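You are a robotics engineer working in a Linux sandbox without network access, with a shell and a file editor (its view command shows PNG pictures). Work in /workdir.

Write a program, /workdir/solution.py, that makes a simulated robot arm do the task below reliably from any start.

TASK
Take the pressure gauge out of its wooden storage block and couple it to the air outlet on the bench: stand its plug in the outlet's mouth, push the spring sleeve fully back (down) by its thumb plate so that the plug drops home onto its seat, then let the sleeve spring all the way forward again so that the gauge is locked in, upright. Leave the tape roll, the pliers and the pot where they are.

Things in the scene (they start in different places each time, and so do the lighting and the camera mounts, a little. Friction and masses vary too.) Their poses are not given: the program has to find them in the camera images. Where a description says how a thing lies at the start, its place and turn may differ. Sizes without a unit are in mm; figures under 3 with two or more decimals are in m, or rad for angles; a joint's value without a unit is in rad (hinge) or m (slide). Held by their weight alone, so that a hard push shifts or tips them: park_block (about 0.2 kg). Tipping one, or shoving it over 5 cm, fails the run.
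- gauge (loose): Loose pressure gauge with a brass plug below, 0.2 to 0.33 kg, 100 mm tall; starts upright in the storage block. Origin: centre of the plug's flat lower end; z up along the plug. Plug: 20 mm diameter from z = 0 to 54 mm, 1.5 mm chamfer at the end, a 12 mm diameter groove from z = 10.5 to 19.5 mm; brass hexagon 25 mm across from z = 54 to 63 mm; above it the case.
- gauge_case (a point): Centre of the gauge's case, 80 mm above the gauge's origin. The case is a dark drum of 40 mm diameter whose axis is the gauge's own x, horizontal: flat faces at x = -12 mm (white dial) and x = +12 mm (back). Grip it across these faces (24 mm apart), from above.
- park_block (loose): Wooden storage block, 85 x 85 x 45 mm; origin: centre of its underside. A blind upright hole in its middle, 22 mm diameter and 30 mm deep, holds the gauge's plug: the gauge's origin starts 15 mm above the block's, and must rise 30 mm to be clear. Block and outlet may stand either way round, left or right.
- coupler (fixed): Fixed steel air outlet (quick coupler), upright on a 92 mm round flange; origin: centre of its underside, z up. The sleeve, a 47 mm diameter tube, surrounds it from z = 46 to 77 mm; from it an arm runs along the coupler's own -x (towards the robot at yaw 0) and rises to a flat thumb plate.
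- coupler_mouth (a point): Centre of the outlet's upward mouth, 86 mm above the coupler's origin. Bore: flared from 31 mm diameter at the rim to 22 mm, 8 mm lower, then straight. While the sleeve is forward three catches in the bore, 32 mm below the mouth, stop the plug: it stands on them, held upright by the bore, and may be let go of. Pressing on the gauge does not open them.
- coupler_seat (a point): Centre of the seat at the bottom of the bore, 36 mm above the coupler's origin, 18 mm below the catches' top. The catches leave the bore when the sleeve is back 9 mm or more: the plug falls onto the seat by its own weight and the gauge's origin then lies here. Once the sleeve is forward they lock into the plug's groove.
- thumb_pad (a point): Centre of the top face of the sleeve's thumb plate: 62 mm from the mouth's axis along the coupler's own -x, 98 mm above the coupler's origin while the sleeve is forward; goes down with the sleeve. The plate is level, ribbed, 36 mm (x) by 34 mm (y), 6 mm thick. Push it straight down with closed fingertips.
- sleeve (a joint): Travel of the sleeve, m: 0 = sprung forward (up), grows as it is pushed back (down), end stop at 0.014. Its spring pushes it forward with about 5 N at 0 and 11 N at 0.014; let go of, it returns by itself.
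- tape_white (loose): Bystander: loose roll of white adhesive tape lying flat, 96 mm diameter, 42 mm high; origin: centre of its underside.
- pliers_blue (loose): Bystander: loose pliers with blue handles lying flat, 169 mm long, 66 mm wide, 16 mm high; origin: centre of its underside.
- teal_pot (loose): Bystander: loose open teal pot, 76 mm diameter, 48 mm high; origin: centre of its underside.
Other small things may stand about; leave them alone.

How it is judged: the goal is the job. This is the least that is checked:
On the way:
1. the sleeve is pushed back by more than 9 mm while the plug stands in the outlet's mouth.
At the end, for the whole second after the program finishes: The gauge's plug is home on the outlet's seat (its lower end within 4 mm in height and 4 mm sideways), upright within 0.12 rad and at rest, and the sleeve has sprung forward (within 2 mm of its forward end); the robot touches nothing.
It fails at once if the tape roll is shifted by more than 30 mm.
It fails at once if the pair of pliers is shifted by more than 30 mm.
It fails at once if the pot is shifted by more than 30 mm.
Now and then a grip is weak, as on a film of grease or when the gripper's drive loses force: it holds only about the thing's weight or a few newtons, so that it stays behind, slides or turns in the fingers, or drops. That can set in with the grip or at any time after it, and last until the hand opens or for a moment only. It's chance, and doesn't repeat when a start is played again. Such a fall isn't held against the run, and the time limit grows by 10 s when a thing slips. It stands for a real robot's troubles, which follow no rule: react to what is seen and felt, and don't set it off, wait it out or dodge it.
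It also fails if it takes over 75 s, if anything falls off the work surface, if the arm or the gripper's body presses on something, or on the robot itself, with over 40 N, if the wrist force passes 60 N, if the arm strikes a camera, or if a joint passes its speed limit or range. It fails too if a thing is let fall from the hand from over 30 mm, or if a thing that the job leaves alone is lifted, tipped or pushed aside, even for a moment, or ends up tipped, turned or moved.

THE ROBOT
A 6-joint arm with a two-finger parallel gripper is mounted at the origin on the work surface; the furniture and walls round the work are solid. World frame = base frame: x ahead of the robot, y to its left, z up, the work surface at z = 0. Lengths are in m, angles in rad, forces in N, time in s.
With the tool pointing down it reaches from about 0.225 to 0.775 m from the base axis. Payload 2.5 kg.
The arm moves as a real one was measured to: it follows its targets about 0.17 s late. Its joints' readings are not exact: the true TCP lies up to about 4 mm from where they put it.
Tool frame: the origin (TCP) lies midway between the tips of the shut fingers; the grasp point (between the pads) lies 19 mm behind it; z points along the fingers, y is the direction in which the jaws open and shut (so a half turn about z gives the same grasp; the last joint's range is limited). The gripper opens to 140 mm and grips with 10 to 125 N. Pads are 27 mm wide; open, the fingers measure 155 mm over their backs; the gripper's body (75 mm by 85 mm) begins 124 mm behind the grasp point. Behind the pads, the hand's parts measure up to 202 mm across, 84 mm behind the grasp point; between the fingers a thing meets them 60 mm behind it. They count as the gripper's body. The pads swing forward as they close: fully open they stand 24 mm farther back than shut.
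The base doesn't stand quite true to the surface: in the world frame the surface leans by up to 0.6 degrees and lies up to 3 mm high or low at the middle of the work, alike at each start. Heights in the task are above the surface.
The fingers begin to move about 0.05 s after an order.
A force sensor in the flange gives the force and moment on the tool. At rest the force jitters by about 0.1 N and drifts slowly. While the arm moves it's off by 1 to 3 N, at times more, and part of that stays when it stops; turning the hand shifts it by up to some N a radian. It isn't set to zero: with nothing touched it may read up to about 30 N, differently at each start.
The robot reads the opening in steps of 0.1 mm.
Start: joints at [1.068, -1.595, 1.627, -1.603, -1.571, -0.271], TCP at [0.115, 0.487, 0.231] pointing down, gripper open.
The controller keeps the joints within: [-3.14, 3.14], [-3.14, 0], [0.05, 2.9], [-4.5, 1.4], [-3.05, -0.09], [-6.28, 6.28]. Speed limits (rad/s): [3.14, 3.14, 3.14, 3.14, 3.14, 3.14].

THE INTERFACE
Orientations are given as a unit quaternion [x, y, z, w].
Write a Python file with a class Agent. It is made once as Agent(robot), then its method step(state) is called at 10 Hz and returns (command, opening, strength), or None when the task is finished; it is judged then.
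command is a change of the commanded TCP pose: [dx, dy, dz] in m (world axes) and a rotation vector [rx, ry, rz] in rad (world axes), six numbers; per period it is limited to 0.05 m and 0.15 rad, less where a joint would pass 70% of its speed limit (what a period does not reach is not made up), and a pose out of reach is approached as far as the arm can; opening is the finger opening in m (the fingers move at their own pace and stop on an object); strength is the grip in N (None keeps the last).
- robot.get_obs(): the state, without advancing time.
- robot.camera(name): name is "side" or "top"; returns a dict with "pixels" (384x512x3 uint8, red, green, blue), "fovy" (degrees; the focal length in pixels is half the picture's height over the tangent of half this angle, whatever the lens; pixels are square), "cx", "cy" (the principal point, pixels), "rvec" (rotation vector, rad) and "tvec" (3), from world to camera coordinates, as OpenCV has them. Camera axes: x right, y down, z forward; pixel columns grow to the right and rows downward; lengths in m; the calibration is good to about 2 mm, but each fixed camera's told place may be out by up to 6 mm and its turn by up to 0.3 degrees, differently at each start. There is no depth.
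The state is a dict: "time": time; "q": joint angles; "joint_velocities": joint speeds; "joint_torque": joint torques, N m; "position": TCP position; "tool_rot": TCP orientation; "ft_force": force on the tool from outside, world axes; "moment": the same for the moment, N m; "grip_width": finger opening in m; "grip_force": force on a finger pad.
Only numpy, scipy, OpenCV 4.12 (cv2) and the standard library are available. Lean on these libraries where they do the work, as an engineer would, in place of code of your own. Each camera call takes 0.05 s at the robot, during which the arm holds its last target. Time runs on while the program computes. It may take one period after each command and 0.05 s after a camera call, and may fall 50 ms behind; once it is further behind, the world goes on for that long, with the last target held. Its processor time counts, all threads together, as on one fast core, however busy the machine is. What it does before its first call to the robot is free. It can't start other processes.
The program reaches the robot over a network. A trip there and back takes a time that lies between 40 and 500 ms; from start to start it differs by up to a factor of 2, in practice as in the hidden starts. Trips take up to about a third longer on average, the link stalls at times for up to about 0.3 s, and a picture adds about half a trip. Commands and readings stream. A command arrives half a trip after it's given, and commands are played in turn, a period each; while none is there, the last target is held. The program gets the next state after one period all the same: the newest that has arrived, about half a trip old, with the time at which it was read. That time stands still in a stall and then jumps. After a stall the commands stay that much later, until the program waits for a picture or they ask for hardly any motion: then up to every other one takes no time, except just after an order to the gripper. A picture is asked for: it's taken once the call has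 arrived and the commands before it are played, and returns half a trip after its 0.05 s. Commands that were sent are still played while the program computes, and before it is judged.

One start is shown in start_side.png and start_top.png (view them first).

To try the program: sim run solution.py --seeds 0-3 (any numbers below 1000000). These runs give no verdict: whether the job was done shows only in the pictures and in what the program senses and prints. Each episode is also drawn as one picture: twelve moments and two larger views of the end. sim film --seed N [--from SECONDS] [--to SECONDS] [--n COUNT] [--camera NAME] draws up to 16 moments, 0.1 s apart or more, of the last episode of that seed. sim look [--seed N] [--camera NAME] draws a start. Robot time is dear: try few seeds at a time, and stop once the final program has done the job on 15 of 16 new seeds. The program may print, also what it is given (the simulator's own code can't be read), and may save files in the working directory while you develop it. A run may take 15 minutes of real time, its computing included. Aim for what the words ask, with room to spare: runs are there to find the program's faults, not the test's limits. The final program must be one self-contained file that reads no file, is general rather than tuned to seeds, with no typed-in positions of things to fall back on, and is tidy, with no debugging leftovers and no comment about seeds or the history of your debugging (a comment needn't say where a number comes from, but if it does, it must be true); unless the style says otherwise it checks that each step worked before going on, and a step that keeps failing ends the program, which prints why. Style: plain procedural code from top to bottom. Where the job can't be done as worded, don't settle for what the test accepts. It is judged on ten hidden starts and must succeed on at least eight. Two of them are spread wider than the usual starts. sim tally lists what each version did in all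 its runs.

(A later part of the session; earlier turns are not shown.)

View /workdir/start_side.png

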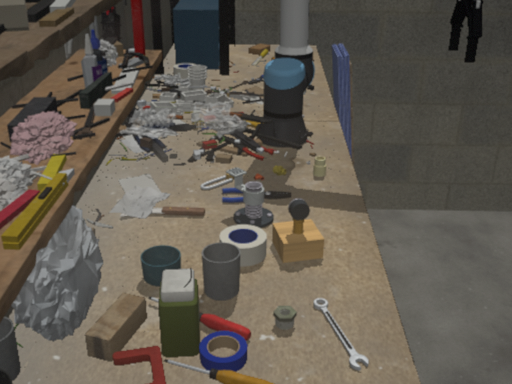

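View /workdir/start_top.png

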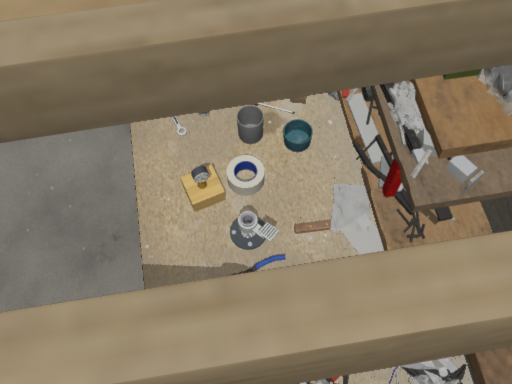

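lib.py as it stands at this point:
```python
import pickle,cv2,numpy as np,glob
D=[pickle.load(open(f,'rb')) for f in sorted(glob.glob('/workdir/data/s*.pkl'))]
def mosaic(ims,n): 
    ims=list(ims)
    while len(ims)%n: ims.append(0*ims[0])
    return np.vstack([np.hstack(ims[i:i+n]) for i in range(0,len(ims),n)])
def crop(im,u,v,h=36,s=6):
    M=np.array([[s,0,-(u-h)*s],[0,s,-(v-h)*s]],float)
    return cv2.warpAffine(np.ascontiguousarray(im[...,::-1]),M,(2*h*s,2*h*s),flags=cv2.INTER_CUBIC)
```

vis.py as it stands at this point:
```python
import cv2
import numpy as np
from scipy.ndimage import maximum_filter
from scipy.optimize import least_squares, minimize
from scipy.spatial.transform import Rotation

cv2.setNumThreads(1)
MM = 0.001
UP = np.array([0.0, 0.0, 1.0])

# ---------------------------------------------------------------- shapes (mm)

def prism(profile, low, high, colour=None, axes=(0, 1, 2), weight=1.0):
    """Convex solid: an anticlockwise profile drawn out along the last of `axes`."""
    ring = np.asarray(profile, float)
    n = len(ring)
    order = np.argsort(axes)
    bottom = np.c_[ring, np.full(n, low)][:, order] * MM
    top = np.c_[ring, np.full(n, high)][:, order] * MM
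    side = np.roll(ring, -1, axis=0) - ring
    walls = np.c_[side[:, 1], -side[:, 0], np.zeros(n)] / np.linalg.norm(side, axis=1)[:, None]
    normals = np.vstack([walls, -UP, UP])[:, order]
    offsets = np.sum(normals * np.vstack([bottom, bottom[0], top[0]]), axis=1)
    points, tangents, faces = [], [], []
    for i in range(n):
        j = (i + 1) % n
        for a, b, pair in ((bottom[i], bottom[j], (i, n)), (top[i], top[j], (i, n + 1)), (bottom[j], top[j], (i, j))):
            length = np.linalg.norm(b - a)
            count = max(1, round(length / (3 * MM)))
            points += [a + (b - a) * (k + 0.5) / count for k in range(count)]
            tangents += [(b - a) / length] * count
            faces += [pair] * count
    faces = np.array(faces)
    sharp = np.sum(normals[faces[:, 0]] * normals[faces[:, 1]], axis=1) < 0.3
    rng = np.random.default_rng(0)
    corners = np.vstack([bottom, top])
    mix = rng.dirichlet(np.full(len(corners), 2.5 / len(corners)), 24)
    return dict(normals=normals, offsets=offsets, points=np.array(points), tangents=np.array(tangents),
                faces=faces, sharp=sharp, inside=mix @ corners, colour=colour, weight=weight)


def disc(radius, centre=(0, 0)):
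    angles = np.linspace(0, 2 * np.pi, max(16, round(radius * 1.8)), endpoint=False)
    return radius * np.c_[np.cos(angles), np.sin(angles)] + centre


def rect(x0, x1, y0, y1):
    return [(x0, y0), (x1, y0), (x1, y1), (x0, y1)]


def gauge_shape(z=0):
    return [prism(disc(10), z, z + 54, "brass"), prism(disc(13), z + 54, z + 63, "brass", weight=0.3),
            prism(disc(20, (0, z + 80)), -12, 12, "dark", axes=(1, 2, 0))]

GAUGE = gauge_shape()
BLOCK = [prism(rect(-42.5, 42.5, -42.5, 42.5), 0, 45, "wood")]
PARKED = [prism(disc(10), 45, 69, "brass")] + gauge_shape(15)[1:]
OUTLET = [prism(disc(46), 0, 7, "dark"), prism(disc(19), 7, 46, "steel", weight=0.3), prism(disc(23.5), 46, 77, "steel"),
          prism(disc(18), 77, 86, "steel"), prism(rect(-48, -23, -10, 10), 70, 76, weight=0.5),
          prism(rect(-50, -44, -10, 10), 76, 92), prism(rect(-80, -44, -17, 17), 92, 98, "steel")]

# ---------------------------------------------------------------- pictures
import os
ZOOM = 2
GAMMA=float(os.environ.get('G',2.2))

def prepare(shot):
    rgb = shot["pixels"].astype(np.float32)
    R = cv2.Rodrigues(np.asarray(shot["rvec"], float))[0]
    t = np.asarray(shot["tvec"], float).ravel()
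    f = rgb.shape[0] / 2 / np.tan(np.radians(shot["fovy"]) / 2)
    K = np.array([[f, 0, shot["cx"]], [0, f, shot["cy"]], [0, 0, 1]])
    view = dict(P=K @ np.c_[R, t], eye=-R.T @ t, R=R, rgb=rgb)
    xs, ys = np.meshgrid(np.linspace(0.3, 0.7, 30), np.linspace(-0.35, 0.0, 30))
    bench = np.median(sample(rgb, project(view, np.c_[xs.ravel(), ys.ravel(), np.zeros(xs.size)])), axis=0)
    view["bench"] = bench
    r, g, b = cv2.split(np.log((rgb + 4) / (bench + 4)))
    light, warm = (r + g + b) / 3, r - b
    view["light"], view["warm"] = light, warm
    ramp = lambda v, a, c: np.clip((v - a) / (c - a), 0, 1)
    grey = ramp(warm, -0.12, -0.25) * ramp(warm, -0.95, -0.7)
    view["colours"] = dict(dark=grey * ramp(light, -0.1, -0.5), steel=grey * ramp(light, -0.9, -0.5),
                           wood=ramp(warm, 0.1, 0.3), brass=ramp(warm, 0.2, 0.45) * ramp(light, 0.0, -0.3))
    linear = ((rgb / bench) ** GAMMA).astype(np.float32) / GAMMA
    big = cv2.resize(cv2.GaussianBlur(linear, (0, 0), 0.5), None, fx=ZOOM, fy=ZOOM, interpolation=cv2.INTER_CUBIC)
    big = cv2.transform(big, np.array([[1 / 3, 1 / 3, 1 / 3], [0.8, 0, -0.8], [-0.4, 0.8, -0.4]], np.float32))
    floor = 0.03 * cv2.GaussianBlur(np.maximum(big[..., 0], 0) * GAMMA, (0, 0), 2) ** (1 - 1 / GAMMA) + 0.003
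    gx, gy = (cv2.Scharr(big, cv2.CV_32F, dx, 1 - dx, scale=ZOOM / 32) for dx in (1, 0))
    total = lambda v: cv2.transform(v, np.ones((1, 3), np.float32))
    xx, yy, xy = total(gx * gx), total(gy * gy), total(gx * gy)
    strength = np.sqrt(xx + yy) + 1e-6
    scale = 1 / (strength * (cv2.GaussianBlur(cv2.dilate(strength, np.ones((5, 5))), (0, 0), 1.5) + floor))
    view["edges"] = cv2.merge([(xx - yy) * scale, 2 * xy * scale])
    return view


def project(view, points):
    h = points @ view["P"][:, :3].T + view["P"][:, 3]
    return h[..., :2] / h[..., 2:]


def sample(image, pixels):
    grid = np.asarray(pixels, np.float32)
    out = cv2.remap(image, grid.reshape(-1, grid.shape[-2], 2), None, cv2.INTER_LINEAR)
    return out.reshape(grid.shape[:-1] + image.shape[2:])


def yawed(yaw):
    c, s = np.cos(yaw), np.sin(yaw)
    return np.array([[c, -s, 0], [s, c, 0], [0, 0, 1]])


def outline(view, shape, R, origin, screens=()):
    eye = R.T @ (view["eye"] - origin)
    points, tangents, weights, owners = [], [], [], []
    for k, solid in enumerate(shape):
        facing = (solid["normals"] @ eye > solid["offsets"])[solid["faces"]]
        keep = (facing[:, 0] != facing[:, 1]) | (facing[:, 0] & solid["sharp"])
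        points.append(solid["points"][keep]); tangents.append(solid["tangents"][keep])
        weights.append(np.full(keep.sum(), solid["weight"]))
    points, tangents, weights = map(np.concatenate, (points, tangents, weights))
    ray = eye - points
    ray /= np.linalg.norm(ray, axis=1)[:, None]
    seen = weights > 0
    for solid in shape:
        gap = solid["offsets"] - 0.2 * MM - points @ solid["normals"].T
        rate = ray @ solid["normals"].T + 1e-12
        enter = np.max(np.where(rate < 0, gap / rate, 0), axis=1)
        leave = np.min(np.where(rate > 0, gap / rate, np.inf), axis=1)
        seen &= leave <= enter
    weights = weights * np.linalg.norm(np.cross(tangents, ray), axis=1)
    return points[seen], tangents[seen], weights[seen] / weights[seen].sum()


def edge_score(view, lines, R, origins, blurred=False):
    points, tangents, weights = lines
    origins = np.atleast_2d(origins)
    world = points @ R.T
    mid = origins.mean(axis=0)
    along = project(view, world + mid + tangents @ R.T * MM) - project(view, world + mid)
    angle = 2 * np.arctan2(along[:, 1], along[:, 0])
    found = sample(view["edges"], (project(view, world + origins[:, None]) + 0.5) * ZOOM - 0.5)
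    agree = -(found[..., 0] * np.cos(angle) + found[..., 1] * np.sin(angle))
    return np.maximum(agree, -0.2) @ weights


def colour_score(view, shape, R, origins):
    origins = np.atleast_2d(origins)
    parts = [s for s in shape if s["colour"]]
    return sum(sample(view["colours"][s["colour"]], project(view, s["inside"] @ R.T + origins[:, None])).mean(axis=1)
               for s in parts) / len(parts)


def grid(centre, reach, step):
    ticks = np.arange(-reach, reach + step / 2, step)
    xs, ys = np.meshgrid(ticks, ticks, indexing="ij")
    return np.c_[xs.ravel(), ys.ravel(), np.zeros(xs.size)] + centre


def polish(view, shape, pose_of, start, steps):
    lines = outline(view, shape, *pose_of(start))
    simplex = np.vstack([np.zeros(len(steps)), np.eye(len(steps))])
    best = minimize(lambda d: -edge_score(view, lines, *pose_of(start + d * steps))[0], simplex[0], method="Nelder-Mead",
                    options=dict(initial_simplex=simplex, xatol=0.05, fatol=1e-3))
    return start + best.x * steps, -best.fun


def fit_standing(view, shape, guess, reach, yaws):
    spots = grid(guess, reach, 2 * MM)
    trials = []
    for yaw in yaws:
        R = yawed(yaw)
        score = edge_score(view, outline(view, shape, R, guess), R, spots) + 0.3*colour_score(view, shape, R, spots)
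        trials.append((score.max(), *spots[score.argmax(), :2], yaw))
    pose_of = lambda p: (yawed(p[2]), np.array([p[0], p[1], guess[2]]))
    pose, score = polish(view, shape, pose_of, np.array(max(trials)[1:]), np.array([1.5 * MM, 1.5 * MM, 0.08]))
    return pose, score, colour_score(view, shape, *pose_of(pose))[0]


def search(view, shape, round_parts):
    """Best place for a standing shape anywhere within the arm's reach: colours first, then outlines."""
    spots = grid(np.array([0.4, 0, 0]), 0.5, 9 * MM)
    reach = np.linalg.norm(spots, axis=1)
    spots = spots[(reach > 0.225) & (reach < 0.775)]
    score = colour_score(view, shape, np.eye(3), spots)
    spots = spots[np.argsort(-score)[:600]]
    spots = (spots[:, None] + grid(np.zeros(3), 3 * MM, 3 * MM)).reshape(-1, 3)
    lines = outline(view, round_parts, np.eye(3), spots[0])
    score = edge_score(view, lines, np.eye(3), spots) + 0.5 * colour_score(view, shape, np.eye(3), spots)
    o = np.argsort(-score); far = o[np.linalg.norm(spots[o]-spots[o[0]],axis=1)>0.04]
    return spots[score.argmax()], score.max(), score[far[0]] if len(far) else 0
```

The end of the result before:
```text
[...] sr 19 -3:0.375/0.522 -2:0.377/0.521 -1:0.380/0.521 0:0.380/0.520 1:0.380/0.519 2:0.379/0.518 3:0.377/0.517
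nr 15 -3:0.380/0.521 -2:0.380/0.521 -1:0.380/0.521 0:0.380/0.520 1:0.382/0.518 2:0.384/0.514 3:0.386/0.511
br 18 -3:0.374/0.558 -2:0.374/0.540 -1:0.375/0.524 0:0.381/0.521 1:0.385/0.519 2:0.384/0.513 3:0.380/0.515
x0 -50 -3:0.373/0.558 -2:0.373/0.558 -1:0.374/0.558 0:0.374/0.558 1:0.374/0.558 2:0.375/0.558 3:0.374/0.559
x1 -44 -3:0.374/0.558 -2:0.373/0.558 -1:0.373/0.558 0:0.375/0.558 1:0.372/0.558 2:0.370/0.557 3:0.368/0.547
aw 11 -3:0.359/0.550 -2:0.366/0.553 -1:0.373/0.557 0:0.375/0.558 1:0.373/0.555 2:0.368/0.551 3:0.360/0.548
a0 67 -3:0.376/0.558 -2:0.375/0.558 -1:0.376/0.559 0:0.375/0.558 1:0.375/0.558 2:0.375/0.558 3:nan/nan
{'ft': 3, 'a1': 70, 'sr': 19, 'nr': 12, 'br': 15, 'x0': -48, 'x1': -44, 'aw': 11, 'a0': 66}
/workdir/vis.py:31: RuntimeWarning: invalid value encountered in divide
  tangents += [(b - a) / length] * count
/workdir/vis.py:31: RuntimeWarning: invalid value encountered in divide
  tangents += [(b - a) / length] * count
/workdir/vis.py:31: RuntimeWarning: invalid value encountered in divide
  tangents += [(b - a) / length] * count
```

```bash
cd /workdir; cat > rel.py <<'E'
from lib import *; from vis import *
import sys
res=pickle.load(open('res.pkl','rb'))
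def outlet(ft=6,br=17,a1=73,wf=1,nr=15):
    return [prism(disc(46), 0, ft, "dark",weight=wf), prism(disc(19), ft, 46, "steel", weight=0.3), prism(disc(23.5), 46, 77, "steel"),
          prism(disc(nr), 77, 83, weight=.3), prism(disc(br), 83, 86, "steel",weight=.5), prism(rect(-49, -23, -11, 11), 67,a1, weight=0.5),
          prism(rect(-49,-44,-11,11), a1, 92), prism(rect(-80, -44, -17, 17), 92, 98, "steel")]
def gauge(r=19.3,xb=-8,wb=.3):
    return [prism(disc(10), 45, 69, "brass"), prism(disc(12), 69, 78, "brass", weight=0.3), prism(disc(r, (0, 95)), xb, 12, "dark", axes=(1, 2, 0)),prism(disc(19.5, (0, 95)), -12, xb, axes=(1, 2, 0),weight=wb)]
SH={'o6':outlet(),'o8':outlet(8),'o4':outlet(4),'o6w':outlet(wf=.3),'g':gauge(),'gs':gauge(xb=-9),'b':BLOCK}
idx=[i for i in range(40) if i not in (7,11,14,16,30,31,36)]
R={k:[] for k in SH}; Y={k:[] for k in SH};SC={k:[] for k in SH}
for i in idx:
    V=[prepare(D[i][n]) for n in ('side','top')]
    for k,sh in SH.items():
        ps=[]
        for j,v in enumerate(V):
            p=res[i]['o' if k[0]=='o' else 'g'][j]
            yaws={'o':p[2]+np.array([-.1,0,.1]),'g':np.radians(np.arange(-90,90,15)),'b':np.radians(np.arange(0,90,5))}[k[0]]
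            q,e,c=fit_standing(v,sh,np.r_[p[:2],0],.006,yaws); ps.append(np.r_[q,e])
        R[k].append((ps[1]-ps[0])[:3]*[1e3,1e3,57.3]); SC[k].append([ps[0][3],ps[1][3]])
np.set_printoptions(precision=2,suppress=True)
for k in R: print(k,'mean',np.mean(R[k],0),'maxyaw',np.sort(np.abs(np.array(R[k])[:,2]))[-3:],np.mean(SC[k],0),np.min(SC[k],0))
for a in ('g','gs','b'):
    for b in ('o6','o8','o4','o6w'):
        d=(np.array(R[a])-R[b])[:,:2]; print(a,b,d.mean(0),d.std(0))
d=(np.array(R['g'])-R['b'])[:,:2]; print('g-b',d.mean(0),d.std(0))
E
export OMP_NUM_THREADS=1 OPENBLAS_NUM_THREADS=1; G=1 python3 rel.py > a.txt & G=1.6 python3 rel.py > b.txt; wait; cat a.txt b.txt
```

```text
o6 mean [ 0.54  0.94 -1.17] maxyaw [4.39 5.   5.88] [0.42 0.53] [0.31 0.36]
o8 mean [-0.86  1.33 -0.97] maxyaw [4.5  4.54 4.94] [0.42 0.52] [0.3  0.36]
o4 mean [ 0.54  0.89 -1.13] maxyaw [4.74 4.99 5.94] [0.41 0.53] [0.32 0.36]
o6w mean [ 0.5   0.94 -0.89] maxyaw [4.52 4.54 4.79] [0.41 0.5 ] [0.34 0.36]
g mean [-4.8   2.28 -0.08] maxyaw [2.8  3.06 5.61] [0.58 0.63] [0.47 0.57]
gs mean [-4.61  2.26 -0.32] maxyaw [3.54 4.89 6.42] [0.57 0.59] [0.46 0.53]
b mean [-2.96  1.78 -0.13] maxyaw [1.1  1.18 1.21] [0.6  0.63] [0.4  0.26]
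g o6 [-5.34  1.35] [2.89 1.61]
g o8 [-3.94  0.96] [3.07 1.62]
g o4 [-5.33  1.39] [3.96 1.8 ]
g o6w [-5.3   1.34] [3.5  1.68]
gs o6 [-5.14  1.32] [2.92 1.64]
gs o8 [-3.75  0.93] [3.09 1.64]
gs o4 [-5.14  1.37] [3.97 1.8 ]
gs o6w [-5.11  1.32] [3.51 1.71]
b o6 [-3.5   0.85] [2.63 1.48]
b o8 [-2.1   0.46] [2.7  1.49]
b o4 [-3.49  0.89] [3.68 1.69]
b o6w [-3.46  0.84] [3.23 1.58]
g-b [-1.84  0.5 ] [1.57 0.57]
o6 mean [ 0.43  0.97 -0.93] maxyaw [4.12 4.95 5.8 ] [0.41 0.52] [0.31 0.36]
o8 mean [-0.96  1.34 -0.77] maxyaw [3.72 4.17 4.74] [0.42 0.51] [0.3  0.36]
o4 mean [ 0.16  0.97 -0.99] maxyaw [4.66 4.68 6.19] [0.4  0.53] [0.31 0.35]
o6w mean [ 0.54  0.97 -0.85] maxyaw [4.38 4.8  5.05] [0.4 0.5] [0.33 0.37]
g mean [-4.76  2.29 -0.05] maxyaw [3.25 3.47 5.04] [0.56 0.61] [0.45 0.55]
gs mean [-4.65  2.27 -0.24] maxyaw [3.73 3.84 4.54] [0.56 0.58] [0.44 0.51]
b mean [-2.96  1.82 -0.1 ] maxyaw [0.95 1.   1.02] [0.59 0.62] [0.41 0.26]
g o6 [-5.19  1.32] [3.06 1.62]
g o8 [-3.8   0.95] [3.11 1.63]
g o4 [-4.92  1.32] [3.87 1.76]
g o6w [-5.3   1.33] [3.48 1.66]
gs o6 [-5.08  1.3 ] [3.08 1.6 ]
gs o8 [-3.68  0.93] [3.13 1.61]
gs o4 [-4.81  1.3 ] [3.86 1.72]
gs o6w [-5.19  1.31] [3.49 1.65]
b o6 [-3.39  0.85] [2.78 1.5 ]
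b o8 [-2.    0.48] [2.77 1.53]
b o4 [-3.12  0.85] [3.65 1.65]
b o6w [-3.5   0.86] [3.29 1.58]
g-b [-1.8   0.47] [1.48 0.54]
```

```bash
cd /workdir; cat > solution.py <<'E'
"""Take the pressure gauge from its block and couple it to the air outlet.

Things are found by fitting the outlines of simple solids to the pictures. The side
camera is tied to the arm by looking at the fingertips, and the bench height by
touching the thumb plate. Functions that move the arm are generators: each yield is
one control period.
"""
from types import SimpleNamespace

import cv2
import numpy as np
from scipy.optimize import minimize
from scipy.spatial.transform import Rotation

cv2.setNumThreads(1)

MM = 0.001
PERIOD = 0.1
UP = np.array([0.0, 0.0, 1.0])
STILL = np.zeros(3)

# Heights above the bench.
PARKED_Z = 15 * MM       # plug's end in the block
CATCHES_Z = 54 * MM      # plug's end on the catches
SEAT_Z = 36 * MM         # plug's end on the seat
MOUTH_Z = 86 * MM
CARRY_Z = 118 * MM       # plug's end on the way to the outlet
TRAVEL_Z = 185 * MM      # fingertips, clear of the gauge wherever it stands

PLATE = np.array([-62, 0, 98]) * MM   # thumb plate in the outlet's frame
PRESS_DEPTH = 12 * MM    # the catches open at 9 mm, the end stop is at 14 mm
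TIPS_ON_GAUGE = 67 * MM  # fingertips above the plug's end, just clear of the hexagon
GRIP_FORCE = 40.0
ATTEMPTS = 4
ZOOM = 2                 # edge images are enlarged by this much


class Failure(Exception):
    """A step keeps failing, so the program ends."""


# ------------------------------------------------------------------ shapes, in mm

def prism(profile, low, high, colour=None, weight=1.0, axes=(0, 1, 2)):
    """Convex solid: an anticlockwise profile drawn out along the last of `axes`."""
    ring = np.asarray(profile, float)
    n = len(ring)
    order = np.argsort(axes)
    bottom = np.c_[ring, np.full(n, low)][:, order] * MM
    top = np.c_[ring, np.full(n, high)][:, order] * MM
    side = np.roll(ring, -1, axis=0) - ring
    walls = np.c_[side[:, 1], -side[:, 0], np.zeros(n)] / np.linalg.norm(side, axis=1)[:, None]
    normals = np.vstack([walls, -UP, UP])[:, order]
    points, tangents, faces = [], [], []
    for i in range(n):
        j = (i + 1) % n
        for a, b, pair in ((bottom[i], bottom[j], (i, n)), (top[i], top[j], (i, n + 1)),
                           (bottom[j], top[j], (i, j))):
            length = np.linalg.norm(b - a)
            count = max(1, round(length / (3 * MM)))
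            points += [a + (b - a) * (k + 0.5) / count for k in range(count)]
            tangents += [(b - a) / length] * count
            faces += [pair] * count
    faces = np.array(faces)
    blend = np.random.default_rng(0).dirichlet(np.full(2 * n, 1.25 / n), 24)
    return SimpleNamespace(
        normals=normals, offsets=np.sum(normals * np.vstack([bottom, bottom[0], top[0]]), axis=1),
        points=np.array(points), tangents=np.array(tangents), faces=faces,
        sharp=np.sum(normals[faces[:, 0]] * normals[faces[:, 1]], axis=1) < 0.3,
        inside=blend @ np.vstack([bottom, top]), colour=colour, weight=weight)


def disc(radius, centre=(0, 0)):
    angles = np.linspace(0, 2 * np.pi, max(16, round(radius * 1.8)), endpoint=False)
    return radius * np.c_[np.cos(angles), np.sin(angles)] + centre


def rect(x0, x1, y0, y1):
    return [(x0, y0), (x1, y0), (x1, y1), (x0, y1)]


HEAD = [prism(disc(12), 54, 63, "brass", 0.3),
        prism(disc(19.3, (0, 80)), -8, 12, "dark", axes=(1, 2, 0)),
        prism(disc(19.5, (0, 80)), -12, -8, None, 0.3, axes=(1, 2, 0))]
PLUG = [prism(disc(9.7), 0.5, 10.5, "brass"), prism(disc(6), 10.5, 19.5, None, 0.5),
        prism(disc(10), 19.5, 54, "brass")]
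STANDING = [prism(disc(10), 32, 54, "brass")] + HEAD    # what shows above the block or the mouth
BLOCK = [prism(rect(-42.5, 42.5, -42.5, 42.5), 0, 45, "wood")]
OUTLET_BODY = [prism(disc(46), 0, 8, "dark"), prism(disc(19), 8, 46, "steel", 0.3),
               prism(disc(23.5), 46, 77, "steel"), prism(disc(15), 77, 83, None, 0.3),
               prism(disc(17), 83, 86, "steel", 0.5)]
OUTLET = OUTLET_BODY + [prism(rect(-49, -23, -11, 11), 67, 73, None, 0.5),
                        prism(rect(-49, -44, -11, 11), 73, 92),
                        prism(rect(-80, -44, -17, 17), 92, 98, "steel")]
FINGERTIPS = [prism(rect(-13, 13, -7, 7), -33, 0, "black"),     # shut, in the tool frame
              prism(rect(-13, 13, -12, 12), -66, -33, "black", 0.3)]


# ------------------------------------------------------------------ geometry

def yawed(yaw):
    return Rotation.from_rotvec(yaw * UP).as_matrix()


def pointing_down(jaw_yaw, near):
    """Tool pointing down with its jaws along `jaw_yaw`, the way round closest to `near`."""
    base = np.array([[0, 1, 0], [1, 0, 0], [0, 0, -1.0]])
    return max((yawed(jaw_yaw + turn) @ base for turn in (0, np.pi)), key=lambda R: np.trace(R @ near.T))


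def at_height(point, z):
    return np.array([point[0], point[1], z])


def bearing(vector):
    return np.arctan2(vector[1], vector[0])


def lattice(centre, reach, step, axes=np.eye(3)[:2]):
    ticks = np.arange(-reach, reach + step / 2, step)
    return centre + np.stack(np.meshgrid(ticks, ticks), axis=-1).reshape(-1, 2) @ axes


def project(view, points):
    h = (points - view.eye) @ view.KR.T
    return h[..., :2] / h[..., 2:]


def along_ray(view, point, z):
    """The point at height `z` that the camera sees in the same place as `point`."""
    ray = point - view.eye
    return view.eye + ray * (z - view.eye[2]) / ray[2]


# ------------------------------------------------------------------ pictures

def sample(image, pixels):
    spots = np.asarray(pixels, np.float32)
    found = cv2.remap(image, spots.reshape(-1, spots.shape[-2], 2), None, cv2.INTER_LINEAR)
    return found.reshape(spots.shape[:-1] + image.shape[2:])


def ramp(value, zero, one):
    return np.clip((value - zero) / (one - zero), 0, 1)


def colour_maps(rgb, bench):
    """How well each pixel suits each material, judged against the bench's colour."""
    red, green, blue = cv2.split(np.log((rgb + 4) / (bench + 4)))
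    light, warm = (red + green + blue) / 3, red - blue
    grey = ramp(warm, -0.12, -0.25) * ramp(warm, -0.95, -0.7)
    return dict(dark=grey * ramp(light, -0.1, -0.5), steel=grey * ramp(light, -0.9, -0.5),
                wood=ramp(warm, 0.1, 0.3), brass=ramp(warm, 0.2, 0.45) * ramp(light, 0.2, -0.2),
                black=ramp(light, -1.3, -1.9))


def edge_map(rgb, bench):
    """Colour edges as double-angle vectors, about 1 long on an edge whatever its contrast."""
    smooth = cv2.GaussianBlur(rgb / bench, (0, 0), 0.5)
    opponent = np.array([[1 / 3, 1 / 3, 1 / 3], [0.8, 0, -0.8], [-0.4, 0.8, -0.4]], np.float32)
    big = cv2.resize(cv2.transform(smooth, opponent), None, fx=ZOOM, fy=ZOOM, interpolation=cv2.INTER_CUBIC)
    gx, gy = (cv2.Scharr(big, cv2.CV_32F, dx, 1 - dx, scale=ZOOM / 32) for dx in (1, 0))
    xx, yy, xy = (cv2.transform(v, np.ones((1, 3), np.float32)) for v in (gx * gx, gy * gy, gx * gy))
    strength = np.sqrt(xx + yy) + 1e-6
    local_peak = cv2.GaussianBlur(cv2.dilate(strength, np.ones((5, 5))), (0, 0), 1.5)
    scale = 1 / (strength * (local_peak + 0.033))
    return cv2.merge([(xx - yy) * scale, 2 * xy * scale])


def look(arm, name):
    """Take a picture and work out what the fits need from it."""
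    shot = arm.robot.camera(name)
    rgb = shot["pixels"].astype(np.float32)
    R = Rotation.from_rotvec(np.ravel(shot["rvec"])).as_matrix()
    focal = rgb.shape[0] / 2 / np.tan(np.radians(shot["fovy"]) / 2)
    K = np.array([[focal, 0, shot["cx"]], [0, focal, shot["cy"]], [0, 0, 1]])
    view = SimpleNamespace(KR=K @ R, axes=R, rgb=rgb, eye=-R.T @ np.ravel(shot["tvec"]) + arm.camera_shift[name])
    if name not in arm.bench_colour:
        rows, columns = rgb.shape[:2]
        middle = rgb[rows * 2 // 5:rows * 4 // 5, columns * 3 // 10:columns * 7 // 10]
        arm.bench_colour[name] = np.median(middle.reshape(-1, 3), axis=0)
    view.colours = colour_maps(rgb, arm.bench_colour[name])
    view.edges = edge_map(rgb, arm.bench_colour[name])
    return view


def outline(view, shape, R, origin):
    """Points, tangents and weights of the shape's edges that the camera can see."""
    eye = R.T @ (view.eye - origin)
    parts = []
    for solid in shape:
        facing = (solid.normals @ eye > solid.offsets)[solid.faces]
        keep = (facing[:, 0] != facing[:, 1]) | (facing[:, 0] & solid.sharp)
        parts.append((solid.points[keep], solid.tangents[keep], np.full(keep.sum(), solid.weight)))
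    points, tangents, weights = map(np.concatenate, zip(*parts))
    rays = (eye - points) / np.linalg.norm(eye - points, axis=1)[:, None]
    seen = weights > 0
    for solid in shape:
        rate = rays @ solid.normals.T + 1e-12
        crossing = (solid.offsets - 0.2 * MM - points @ solid.normals.T) / rate
        seen &= np.where(rate > 0, crossing, np.inf).min(axis=1) <= np.where(rate < 0, crossing, 0).max(axis=1)
    weights = (weights * np.linalg.norm(np.cross(tangents, rays), axis=1))[seen]
    return points[seen], tangents[seen], weights / weights.sum()


def edge_score(view, lines, R, origins):
    """For each origin, how well the picture's edges follow the outline (about 0.5 is a match)."""
    points, tangents, weights = lines
    origins = np.atleast_2d(origins)
    offsets = points @ R.T
    first = offsets + origins[0]
    along = project(view, first + tangents @ R.T * MM) - project(view, first)
    angle = 2 * np.arctan2(along[:, 1], along[:, 0])
    found = sample(view.edges, (project(view, offsets + origins[:, None]) + 0.5) * ZOOM - 0.5)
    return np.maximum(-found[..., 0] * np.cos(angle) - found[..., 1] * np.sin(angle), -0.2) @ weights


def colour_score(view, shape, R, origins):
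    """For each origin, the share of the shape that has the right colour."""
    origins = np.atleast_2d(origins)[:, None]
    return np.mean([sample(view.colours[solid.colour], project(view, solid.inside @ R.T + origins)).mean(axis=1)
                    for solid in shape if solid.colour], axis=0)


def fit(view, shape, guess, reach, rotations, turn_axis=UP, axes=np.eye(3)[:2]):
    """Best pose of a shape within `reach` of `guess` along `axes`, starting from `rotations`."""
    spots = lattice(guess, reach, 2 * MM, axes)
    trials = []
    for R in rotations:
        score = edge_score(view, outline(view, shape, R, guess), R, spots) + 0.3 * colour_score(view, shape, R, spots)
        trials.append((score.max(), R, spots[score.argmax()]))
    _, R, origin = max(trials, key=lambda trial: trial[0])
    lines = outline(view, shape, R, origin)

    def pose(p):
        return Rotation.from_rotvec(0.06 * p[2] * turn_axis).as_matrix() @ R, origin + 1.5 * MM * p[:2] @ axes

    best = minimize(lambda p: -edge_score(view, lines, *pose(p))[0], STILL, method="Nelder-Mead",
                    options=dict(initial_simplex=np.vstack([STILL, np.eye(3)]), xatol=0.05, fatol=1e-3))
    R, origin = pose(best.x)
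    return SimpleNamespace(R=R, origin=origin, edges=-best.fun, colour=colour_score(view, shape, R, origin)[0])


def yaws(start, stop, step):
    return [yawed(yaw) for yaw in np.radians(np.arange(start, stop, step))]


def search(view, shape, z, score_colours):
    """Rough place of an upright shape anywhere within the arm's reach."""
    spots = lattice(z * UP, 0.775, 9 * MM)
    radius = np.linalg.norm(spots[:, :2], axis=1)
    spots = spots[(radius > 0.225) & (radius < 0.775) & (spots[:, 0] > 0)]
    spots = spots[np.argsort(-score_colours(spots))[:600]]
    spots = (spots[:, None] + lattice(STILL, 3 * MM, 3 * MM)).reshape(-1, 3)
    edges = edge_score(view, outline(view, shape, np.eye(3), spots[0]), np.eye(3), spots)
    return spots[np.argmax(edges + 0.5 * score_colours(spots))]


# ------------------------------------------------------------------ finding things

def find_outlet(side):
    guess = search(side, OUTLET_BODY, 0.0, lambda spots: colour_score(side, OUTLET_BODY, np.eye(3), spots))
    outlet = fit(side, OUTLET, guess, 8 * MM, yaws(-180, 180, 10))
    return outlet if outlet.edges > 0.24 and outlet.colour > 0.5 else None


def fit_parked(view, guess, reach):
    """The gauge standing in its block. The block's long edges sharpen the position."""
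    gauge = fit(view, STANDING, guess, reach, yaws(-180, 180, 15))
    block = fit(view, BLOCK, gauge.origin - PARKED_Z * UP, 6 * MM, yaws(0, 90, 6))
    if block.edges > 0.35 and np.linalg.norm((block.origin - gauge.origin)[:2]) < 6 * MM:
        gauge.origin[:2] = 0.75 * block.origin[:2] + 0.25 * gauge.origin[:2]
    return gauge


def find_parked(side, bench_z):
    def score_colours(spots):
        return (0.7 * colour_score(side, STANDING, np.eye(3), spots)
                + 0.3 * colour_score(side, BLOCK, np.eye(3), spots - PARKED_Z * UP))

    gauge = fit_parked(side, search(side, STANDING, bench_z + PARKED_Z, score_colours), 8 * MM)
    return gauge if gauge.edges > 0.35 and gauge.colour > 0.3 else None


def fit_on_outlet(side, outlet):
    """Height above the bench of the plug's end if the gauge stands in the outlet, else None."""
    across = np.cross(UP, side.eye - outlet.origin)
    axes = np.array([0.25 * across / np.linalg.norm(across), UP])
    gauge = fit(side, HEAD, outlet.origin + 48 * MM * UP, 20 * MM, yaws(-180, 180, 20), axes=axes)
    print("on outlet", gauge.edges, gauge.colour, gauge.origin - outlet.origin)  #DEV
    return gauge.origin[2] - outlet.origin[2] if gauge.edges > 0.33 and gauge.colour > 0.3 else None


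# ------------------------------------------------------------------ moving and feeling

def tick(arm, shift=STILL, turn=STILL):
    """One period: move the commanded pose by `shift` and `turn`."""
    arm.target = arm.target + shift
    arm.R = Rotation.from_rotvec(turn).as_matrix() @ arm.R
    yield np.r_[shift, turn]


def wait(arm, periods):
    for _ in range(periods):
        yield from tick(arm)


def glide(arm, goal, R=None, speed=0.25):
    """Command a smooth straight move; the arm follows a little later."""
    shift = goal - arm.target
    turn = STILL if R is None else Rotation.from_matrix(R @ arm.R.T).as_rotvec()
    periods = 2 + int(max(np.linalg.norm(shift) / speed, np.linalg.norm(turn) / 0.9) / PERIOD)
    for share in np.diff(0.5 - 0.5 * np.cos(np.linspace(0, np.pi, periods + 1))):
        yield from tick(arm, share * shift, share * turn)


def move(arm, goal, R=None, speed=0.25):
    """Move through free space and wait until the arm is there."""
    R = arm.R if R is None else R
    for _ in range(3):
        yield from glide(arm, goal, R, speed)
        for _ in range(20):
            reached = Rotation.from_quat(arm.state["tool_rot"]).as_matrix()
            if (np.linalg.norm(arm.state["position"] - goal) < 1.2 * MM
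                    and Rotation.from_matrix(reached @ R.T).magnitude() < 0.01):
                return
            yield from tick(arm)
        arm.target, arm.R = np.array(arm.state["position"]), reached
    raise Failure(f"the arm does not get to {np.round(goal, 3)}")


def mean_force(arm, periods=4):
    total = STILL
    for _ in range(periods):
        yield from tick(arm)
        total = total + arm.state["ft_force"]
    return total / periods


def set_fingers(arm, opening):
    """Open or close the fingers and wait until they have got there or grip something."""
    arm.opening = opening
    for _ in range(20):
        before = arm.state["grip_width"]
        yield from tick(arm)
        width = arm.state["grip_width"]
        gripping = opening < width and arm.state["grip_force"] > 1 and abs(width - before) < 0.3 * MM
        if gripping or abs(width - opening) < 1.5 * MM:
            return


def step_down(arm, floor, lead):
    """Next downward step towards `floor`, never commanding more than `lead` below the arm.

    The lead bounds the force on meeting something stiff, however late the readings are.
    """
    room = lead - (arm.state["position"][2] - arm.target[2])
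    return -UP * np.clip(min(room, arm.target[2] - floor), 0, lead / 3)


def holding(arm):
    return arm.state["grip_width"] > 15 * MM


# ------------------------------------------------------------------ the steps of the job

def plate_of(outlet):
    return outlet.origin + outlet.R @ PLATE


def survey(arm):
    """First pictures, in which the arm hides nothing, and the outlet and gauge in the side one."""
    for _ in range(ATTEMPTS):
        side, top = look(arm, "side"), look(arm, "top")
        outlet, gauge = find_outlet(side), find_parked(side, 0.0)
        if outlet and gauge:
            return side, top, outlet, gauge
    raise Failure("the gauge is not seen" if outlet else "the outlet is not seen")


def sight_fingertips(arm, spot, R):
    """How far the side camera must be moved to show the shut fingertips where the arm has them."""
    shifts = []
    for offset in np.array([[0, 0, 15], [0, 0, 0], [0, 20, 8], [0, -20, 8], [0, 40, 0], [0, -40, 0]]) * MM:
        yield from move(arm, spot + offset, R)
        yield from wait(arm, 1)
        side = look(arm, "side")
        told = arm.robot.get_obs()["position"]
        tips = fit(side, FINGERTIPS, told, 22 * MM, [R], STILL, side.axes[:2])
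        shift = told - tips.origin
        print("tips", tips.edges, tips.colour, side.axes[:2] @ shift * 1e3)  #DEV
        if tips.edges > 0.3 and tips.colour > 0.7:
            for other in shifts:
                if np.linalg.norm(shift - other) < 2 * MM:
                    return (shift + other) / 2
            shifts.append(shift)
    raise Failure("the fingertips are not seen")


def touch_plate(arm, plate):
    """Height at which the fingertips meet the thumb plate."""
    start = plate[2] + 10 * MM
    for _ in range(ATTEMPTS):
        yield from move(arm, at_height(plate, start))
        free = yield from mean_force(arm)
        last_free, first_touch, felt = start, None, 0
        floor = plate[2] - 11 * MM
        for _ in range(80):
            yield from tick(arm, step_down(arm, floor, 3.5 * MM))
            z = arm.state["position"][2]
            if arm.state["ft_force"][2] - free[2] < 2.0:
                last_free, felt = z, 0
            else:
                first_touch, felt = (first_touch if felt else z), felt + 1
            if felt == 3 or z < floor + 0.5 * MM:
                break
        print("touch", last_free, first_touch, felt)  #DEV
        if felt == 3:
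            if last_free - first_touch < 1.6 * MM:
                return (last_free + first_touch) / 2 + 0.3 * MM
            start = last_free + 4 * MM
    raise Failure("the thumb plate is not felt")


def calibrate(arm):
    """Find the outlet and the gauge in the arm's own coordinates."""
    arm.opening = 0.0
    side, top, outlet, gauge = survey(arm)
    facing_camera = pointing_down(bearing(side.eye - outlet.origin), arm.R)
    yield from glide(arm, at_height(plate_of(outlet), TRAVEL_Z), facing_camera, 0.3)
    shift = yield from sight_fingertips(arm, plate_of(outlet) + 22 * MM * UP, facing_camera)
    arm.camera_shift["side"] = shift
    side.eye = side.eye + shift
    mouth, case = outlet.origin + MOUTH_Z * UP + shift, gauge.origin + shift
    middle = outlet.origin + 50 * MM * UP + shift
    outlet.origin = along_ray(side, middle, 50 * MM) - 50 * MM * UP
    bench_z = (yield from touch_plate(arm, plate_of(outlet))) - PLATE[2]
    yield from glide(arm, at_height(arm.target, TRAVEL_Z))
    outlet = fit(side, OUTLET, along_ray(side, middle, bench_z + 50 * MM) - 50 * MM * UP, 2 * MM, [outlet.R])
    gauge = fit_parked(side, along_ray(side, case, bench_z + PARKED_Z), 4 * MM)

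    # The rafters may hide either thing from the top camera; use what it does show.
    outlet_above = fit(top, OUTLET, outlet.origin, 20 * MM, [outlet.R])
    if outlet_above.edges > 0.33:
        arm.camera_shift["top"] = outlet.origin - outlet_above.origin
        top.eye = top.eye + arm.camera_shift["top"]
    gauge_above = fit_parked(top, gauge.origin, 20 * MM)
    print("cal", bench_z, outlet.origin, gauge.origin, "top", outlet_above.edges, arm.camera_shift["top"], gauge_above.edges, gauge_above.origin - gauge.origin)  #DEV
    if gauge_above.edges > 0.48:
        gauge.R = gauge_above.R
        if outlet_above.edges > 0.33:
            gauge.origin = gauge_above.origin
    return outlet, gauge


def pick_from_block(arm, gauge):
    """Grip the case across its faces and lift the gauge clear. Tells whether it came along."""
    R = pointing_down(bearing(gauge.R[:, 0]), arm.R)
    grasp = gauge.origin + TIPS_ON_GAUGE * UP
    arm.opening = 70 * MM
    yield from glide(arm, at_height(grasp, TRAVEL_Z), R)
    yield from move(arm, grasp, speed=0.15)
    for opening in np.arange(55, 20, -6) * MM:      # gently, so that the block is not rocked
        arm.opening = opening
        yield from tick(arm)
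    yield from set_fingers(arm, 0.0)
    print("grip", arm.state["grip_width"], arm.state["grip_force"])  #DEV
    if not 19 * MM < arm.state["grip_width"] < 28 * MM:
        yield from set_fingers(arm, 70 * MM)
        return False
    yield from glide(arm, grasp + (CARRY_Z - PARKED_Z) * UP, speed=0.12)
    return holding(arm)


def sight_plug(arm):
    """Pose of the held gauge. It can only have slid or turned in the plane of the pads."""
    side = look(arm, "side")
    jaws = arm.R[:, 1]
    across = np.cross(UP, jaws)
    upright = yawed(bearing(jaws))
    tilts = [Rotation.from_rotvec(tilt * jaws).as_matrix() @ upright for tilt in np.arange(-0.3, 0.31, 0.06)]
    guess = arm.target - (TIPS_ON_GAUGE + 8 * MM) * UP
    plug = fit(side, PLUG, guess, 26 * MM, tilts, jaws, np.array([across, UP]))
    print("plug", plug.edges, plug.colour, upright.T @ (plug.origin - arm.target) * 1e3, upright.T @ plug.R[:, 2])  #DEV
    return plug if plug.edges > 0.3 and plug.colour > 0.4 else None


def feel_in(arm, end_z):
    """Lower the hand to `end_z`, giving way sideways. Returns how far short it was stopped."""
    free = yield from mean_force(arm)
    blocked = 0
    for _ in range(120):
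        position, force = arm.state["position"], arm.state["ft_force"] - free
        left = position[2] - end_z
        sideways = np.linalg.norm(force[:2])
        shift = STILL
        if sideways > 1.0:
            give = at_height(position - arm.target + 0.15 * MM * force * (1 - 0.7 / sideways), 0)
            shift = 0.7 * np.clip(give, -1 * MM, 1 * MM)
        if force[2] < 4.0 and sideways < 5.0:
            in_straight_bore = 7 * MM < left < 21 * MM
            shift = shift + step_down(arm, end_z, (5 if in_straight_bore else 2.2) * MM)
            blocked = 0
        else:
            blocked += 1
        if left < 0.6 * MM or blocked > (12 if left > 5 * MM else 1) or not holding(arm):
            break
        yield from tick(arm, shift)
    return left


def stand_in_outlet(arm, outlet):
    """Carry the gauge over and stand it on the catches. Tells whether that was done."""
    mouth = outlet.origin + MOUTH_Z * UP
    towards_camera = yawed(bearing(arm.side_eye - mouth))
    R = pointing_down(bearing(towards_camera[:, 0]), arm.R)
    yield from move(arm, at_height(mouth, arm.target[2]), R, 0.2)
    for nudge in np.array([[0, 0, 0], [7, 0, 0], [-7, 0, 0], [0, 6, 0], [0, -6, 0]]) * MM:
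        if not holding(arm):
            return False
        plug = sight_plug(arm)
        if plug is None:
            continue
        hang = plug.origin - arm.target
        aim = mouth + towards_camera @ nudge - hang
        yield from move(arm, aim + 4 * MM * UP, speed=0.08)
        left = yield from feel_in(arm, aim[2] - (MOUTH_Z - CATCHES_Z))
        print("in", left, towards_camera.T @ (arm.state["position"] - aim) * 1e3)  #DEV
        if left < 12 * MM:
            yield from set_fingers(arm, 60 * MM)
            return True
        yield from move(arm, aim + 25 * MM * UP, speed=0.08)
    raise Failure("the plug does not go into the outlet")


def work_sleeve(arm, outlet):
    """Push the thumb plate down and let it back up. Tells whether the sleeve followed all the way."""
    plate = plate_of(outlet)
    arm.opening = 0.0
    yield from glide(arm, at_height(plate, TRAVEL_Z), pointing_down(bearing(outlet.R[:, 1]), arm.R))
    yield from move(arm, plate + 5 * MM * UP, speed=0.12)
    free = yield from mean_force(arm)
    floor = plate[2] - PRESS_DEPTH
    for _ in range(60):
        left = arm.state["position"][2] - floor
        if left < 0.9 * MM or arm.state["ft_force"][2] - free[2] > 18:
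            break
        yield from tick(arm, step_down(arm, floor, (6 if left > 7 * MM else 3) * MM))
    pressed = yield from mean_force(arm, 6)
    print("press", plate[2] - arm.state["position"][2], pressed - free)  #DEV
    yield from move(arm, plate - 1.5 * MM * UP, speed=0.03)
    following = yield from mean_force(arm)
    yield from move(arm, plate + 5 * MM * UP, speed=0.05)
    free = yield from mean_force(arm, 3)
    print("follow", following - free)  #DEV
    yield from move(arm, at_height(plate, TRAVEL_Z + 0.03))
    return following[2] - free[2] > 1.5


def job(arm):
    outlet, gauge = yield from calibrate(arm)
    for _ in range(ATTEMPTS):
        if (yield from pick_from_block(arm, gauge)):
            yield from stand_in_outlet(arm, outlet)
        yield from move(arm, at_height(arm.target, TRAVEL_Z + 0.02))
        side = look(arm, "side")
        if fit_on_outlet(side, outlet) is not None:
            break
        print("The gauge is not in the outlet: looking for it.")
        gauge = find_parked(side, outlet.origin[2])
        if gauge is None:
            raise Failure("the gauge is lost")
    else:
        raise Failure("the gauge could not be stood in the outlet")

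    for _ in range(ATTEMPTS):
        sleeve_forward = yield from work_sleeve(arm, outlet)
        height = fit_on_outlet(look(arm, "side"), outlet)
        if sleeve_forward and height is not None and abs(height - SEAT_Z) < 5 * MM:
            print("The gauge is on its seat and the sleeve is forward.")
            return
    raise Failure("the plug does not drop onto its seat" if sleeve_forward else "the sleeve does not spring forward")


class Agent:
    def __init__(self, robot):
        state = robot.get_obs()
        self.arm = SimpleNamespace(
            robot=robot, state=state, opening=state["grip_width"], target=np.array(state["position"]),
            R=Rotation.from_quat(state["tool_rot"]).as_matrix(),
            camera_shift=dict(side=STILL, top=STILL), bench_colour={})
        self.job = job(self.arm)

    def step(self, state):
        self.arm.state = state
        try:
            return next(self.job), self.arm.opening, GRIP_FORCE
        except StopIteration:
            return None
        except Failure as reason:
            print(f"Giving up: {reason}.")
            return None
E
sed -i 's/    arm.camera_shift\["side"\] = shift/    arm.camera_shift["side"] = shift\n    arm.side_eye = side.eye/' solution.py
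cat > tail.py <<'E'

# ---- development logging
import pickle as _pk, time as _tm, builtins as _b, inspect as _ins
np.set_printoptions(precision=4, suppress=True, linewidth=200)
_L=[];_S=[];_T=[0]; _name=f'/workdir/logs/{_tm.time_ns()}.pkl'
def print(*a): _b.print(f'[{_T[0]:.1f}]',*[round(float(x),4) if isinstance(x,(float,np.floating)) else x for x in a])
class _R:
    def __init__(s,r): s.r=r
    def get_obs(s): return s.r.get_obs()
    def camera(s,n):
        c=s.r.camera(n); _S.append(dict(c,name=n,t=_T[0],st=_L[-1] if _L else None,shift=dict(s.arm.camera_shift))); _pk.dump(_S[-1],_f); _f.flush(); return c
_f=open(_name,'wb')
_A=Agent
class Agent(_A):
    def __init__(s,r):
        r=_R(r); _A.__init__(s,r); r.arm=s.arm; _b.print(_name); s.weak=False
    def step(s,st):
        _T[0]=st['time']; out=_A.step(s,st)
        g=s.job; names=[]
        while g is not None and hasattr(g,'gi_code'): names.append(g.gi_code.co_name); g=g.gi_yieldfrom
        _L.append(dict(st,cmd=s.arm.target.copy(),open=s.arm.opening,tag='/'.join(names[1:-1]))); _pk.dump(_L[-1],_f); _f.flush()
        return out
E
cat > go.sh <<'E'
#!/bin/bash
mkdir -p logs; cat solution.py tail.py $2 > dev.py; sim run dev.py --seeds $1 > run.log; cat run.log | grep -v logs/; cat run.log >> all.log
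python3 - <<'P'
import re,os
for s,f in re.findall(r'seed (\d+): .*?(/workdir/logs/\d+\.pkl)',open('run.log').read(),re.S): os.rename(f,f'logs/s{s}.pkl')
P
E
chmod +x go.sh; cat > lg.py <<'E'
import pickle,sys,numpy as np
def load(s):
    f=open(f'/workdir/logs/s{s}.pkl','rb'); L=[];S=[]
    try:
        while 1:
            x=pickle.load(f); (S if 'pixels' in x else L).append(x)
    except Exception: pass
    return L,S
if __name__=='__main__':
    np.set_printoptions(precision=1,suppress=True,linewidth=200)
    L,S=load(sys.argv[1])
    for l in L:
        if float(sys.argv[2])<=l['time']<=float(sys.argv[3]): print(f"{l['time']:.2f}",l['tag'][-32:],l['position']*1e3,(l['cmd']-l['position'])*1e3,l['ft_force'],l['moment']*100,round(l['grip_width']*1e3,1),round(l['grip_force'],1))
E
time ./go.sh 0-2
```

```text
seed 0: stopped at 9.67 s: the arm or the gripper's body pressed on something with over 40 N (arm forearm on wall_shelf_1_c0) (9.67 s, 0.44 s of it while the program computed)
  peaks (forces smoothed over 0.04 s; joint_speed as a share of its limit): {'wrist_N': 5.14, 'joint_speed': 0.48}
  printed:
    [4.1] tips 0.5956 0.9708 [1.214  2.3002]
    [5.0] tips 0.6374 0.9562 [1.0869 2.2514]
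    [8.0] touch 0.0972 0.0963 3
    [8.5] cal -0.0009 [ 0.5526 -0.1383 -0.0009] [ 0.5346 -0.3609  0.0141] top 0.5565 [-0.0045  0.0051  0.    ] 0.605 [-0.005   0.0007  0.    ]
seed 1: ran (57.6 s, 0.54 s of it while the program computed)
  peaks (forces smoothed over 0.04 s; joint_speed as a share of its limit): {'wrist_N': 12.8, 'joint_speed': 0.44}
  printed:
    [4.8] tips 0.6209 0.9343 [2.1842 0.3221]
    [5.8] tips 0.6295 0.9291 [ 2.0014 -0.814 ]
    [8.9] touch 0.0972 0.0965 3
    [9.4] cal -0.0009 [ 0.5558 -0.2409 -0.0009] [ 0.6557 -0.0423  0.0141] top 0.4755 [ 0.0045 -0.0056  0.    ] 0.6229 [-0.0036 -0.0009  0.    ]
    [12.9] grip 0.0227 41.1469
    [15.5] plug 0.455 0.9955 [  0.       2.1106 -68.2894] [0.     0.0003 1.    ]
    [22.3] in 0.0001 [  1.6559   0.4977 -31.9012]
    [23.7] on outlet 0.4298 0.5571 [0.0002 0.0009 0.0524]
    [29.3] press 0.0114 [-2.236   1.6511  8.4346]
    [31.4] follow [-1.221   1.1709  4.3734]
    [32.5] on outlet 0.3741 0.7738 [0.0001 0.0006 0.0302]
    [37.1] press 0.0114 [-2.2612  2.1456  8.3208]
    [39.2] follow [-2.0145  1.3392  4.0247]
    [40.3] on outlet 0.3721 0.7755 [0.0001 0.0005 0.0301]
    [45.0] press 0.0114 [-2.5766  1.5651  7.8148]
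    [47.1] follow [-2.1708  0.4432  4.1061]
    [48.1] on outlet 0.3709 0.7675 [0.0001 0.0005 0.0303]
    [52.7] press 0.0114 [-2.4056  2.1524  8.0701]
    [54.8] follow [-2.3971  1.2892  4.4781]
    [55.9] on outlet 0.3757 0.7755 [0.0001 0.0005 0.0301]
    [55.9] Giving up: the plug does not drop onto its seat.
seed 2: ran (32.58 s, 0.55 s of it while the program computed)
  peaks (forces smoothed over 0.04 s; joint_speed as a share of its limit): {'wrist_N': 9.14, 'joint_speed': 0.41}
  printed:
    [3.9] tips 0.568 0.938 [ 1.2675 -6.0188]
    [4.8] tips 0.6011 0.9461 [ 1.2766 -6.0969]
    [7.8] touch 0.096 0.0952 3
    [8.3] cal -0.0021 [ 0.5019 -0.086  -0.0021] [ 0.5903 -0.2017  0.0129] top 0.5525 [-0.0066  0.0036  0.    ] 0.6293 [-0.0018  0.0001  0.    ]
    [11.5] grip 0.0227 41.1193
    [13.8] plug 0.4453 0.9876 [ -0.       0.1763 -67.2526] [ 0.     -0.013   0.9999]
    [20.2] in 0.0005 [ -0.3918   0.0961 -31.5328]
    [21.6] on outlet 0.5806 0.5998 [-0.0003 -0.0008  0.053 ]
    [27.8] press 0.0116 [-3.4919  1.1659  9.1137]
    [29.9] follow [-0.5069  0.4437  3.8493]
    [30.9] on outlet 0.5788 0.7893 [-0.0003 -0.0009  0.0323]
    [30.9] The gauge is on its seat and the sleeve is forward.
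seed 0 drawn, picture: /workdir/pics/film_47_0.png
seed 1 drawn, picture: /workdir/pics/film_47_1.png
seed 2 drawn, picture: /workdir/pics/film_47_2.png
3 run

real	1m53.015s
user	0m0.070s
sys	0m0.033s
```

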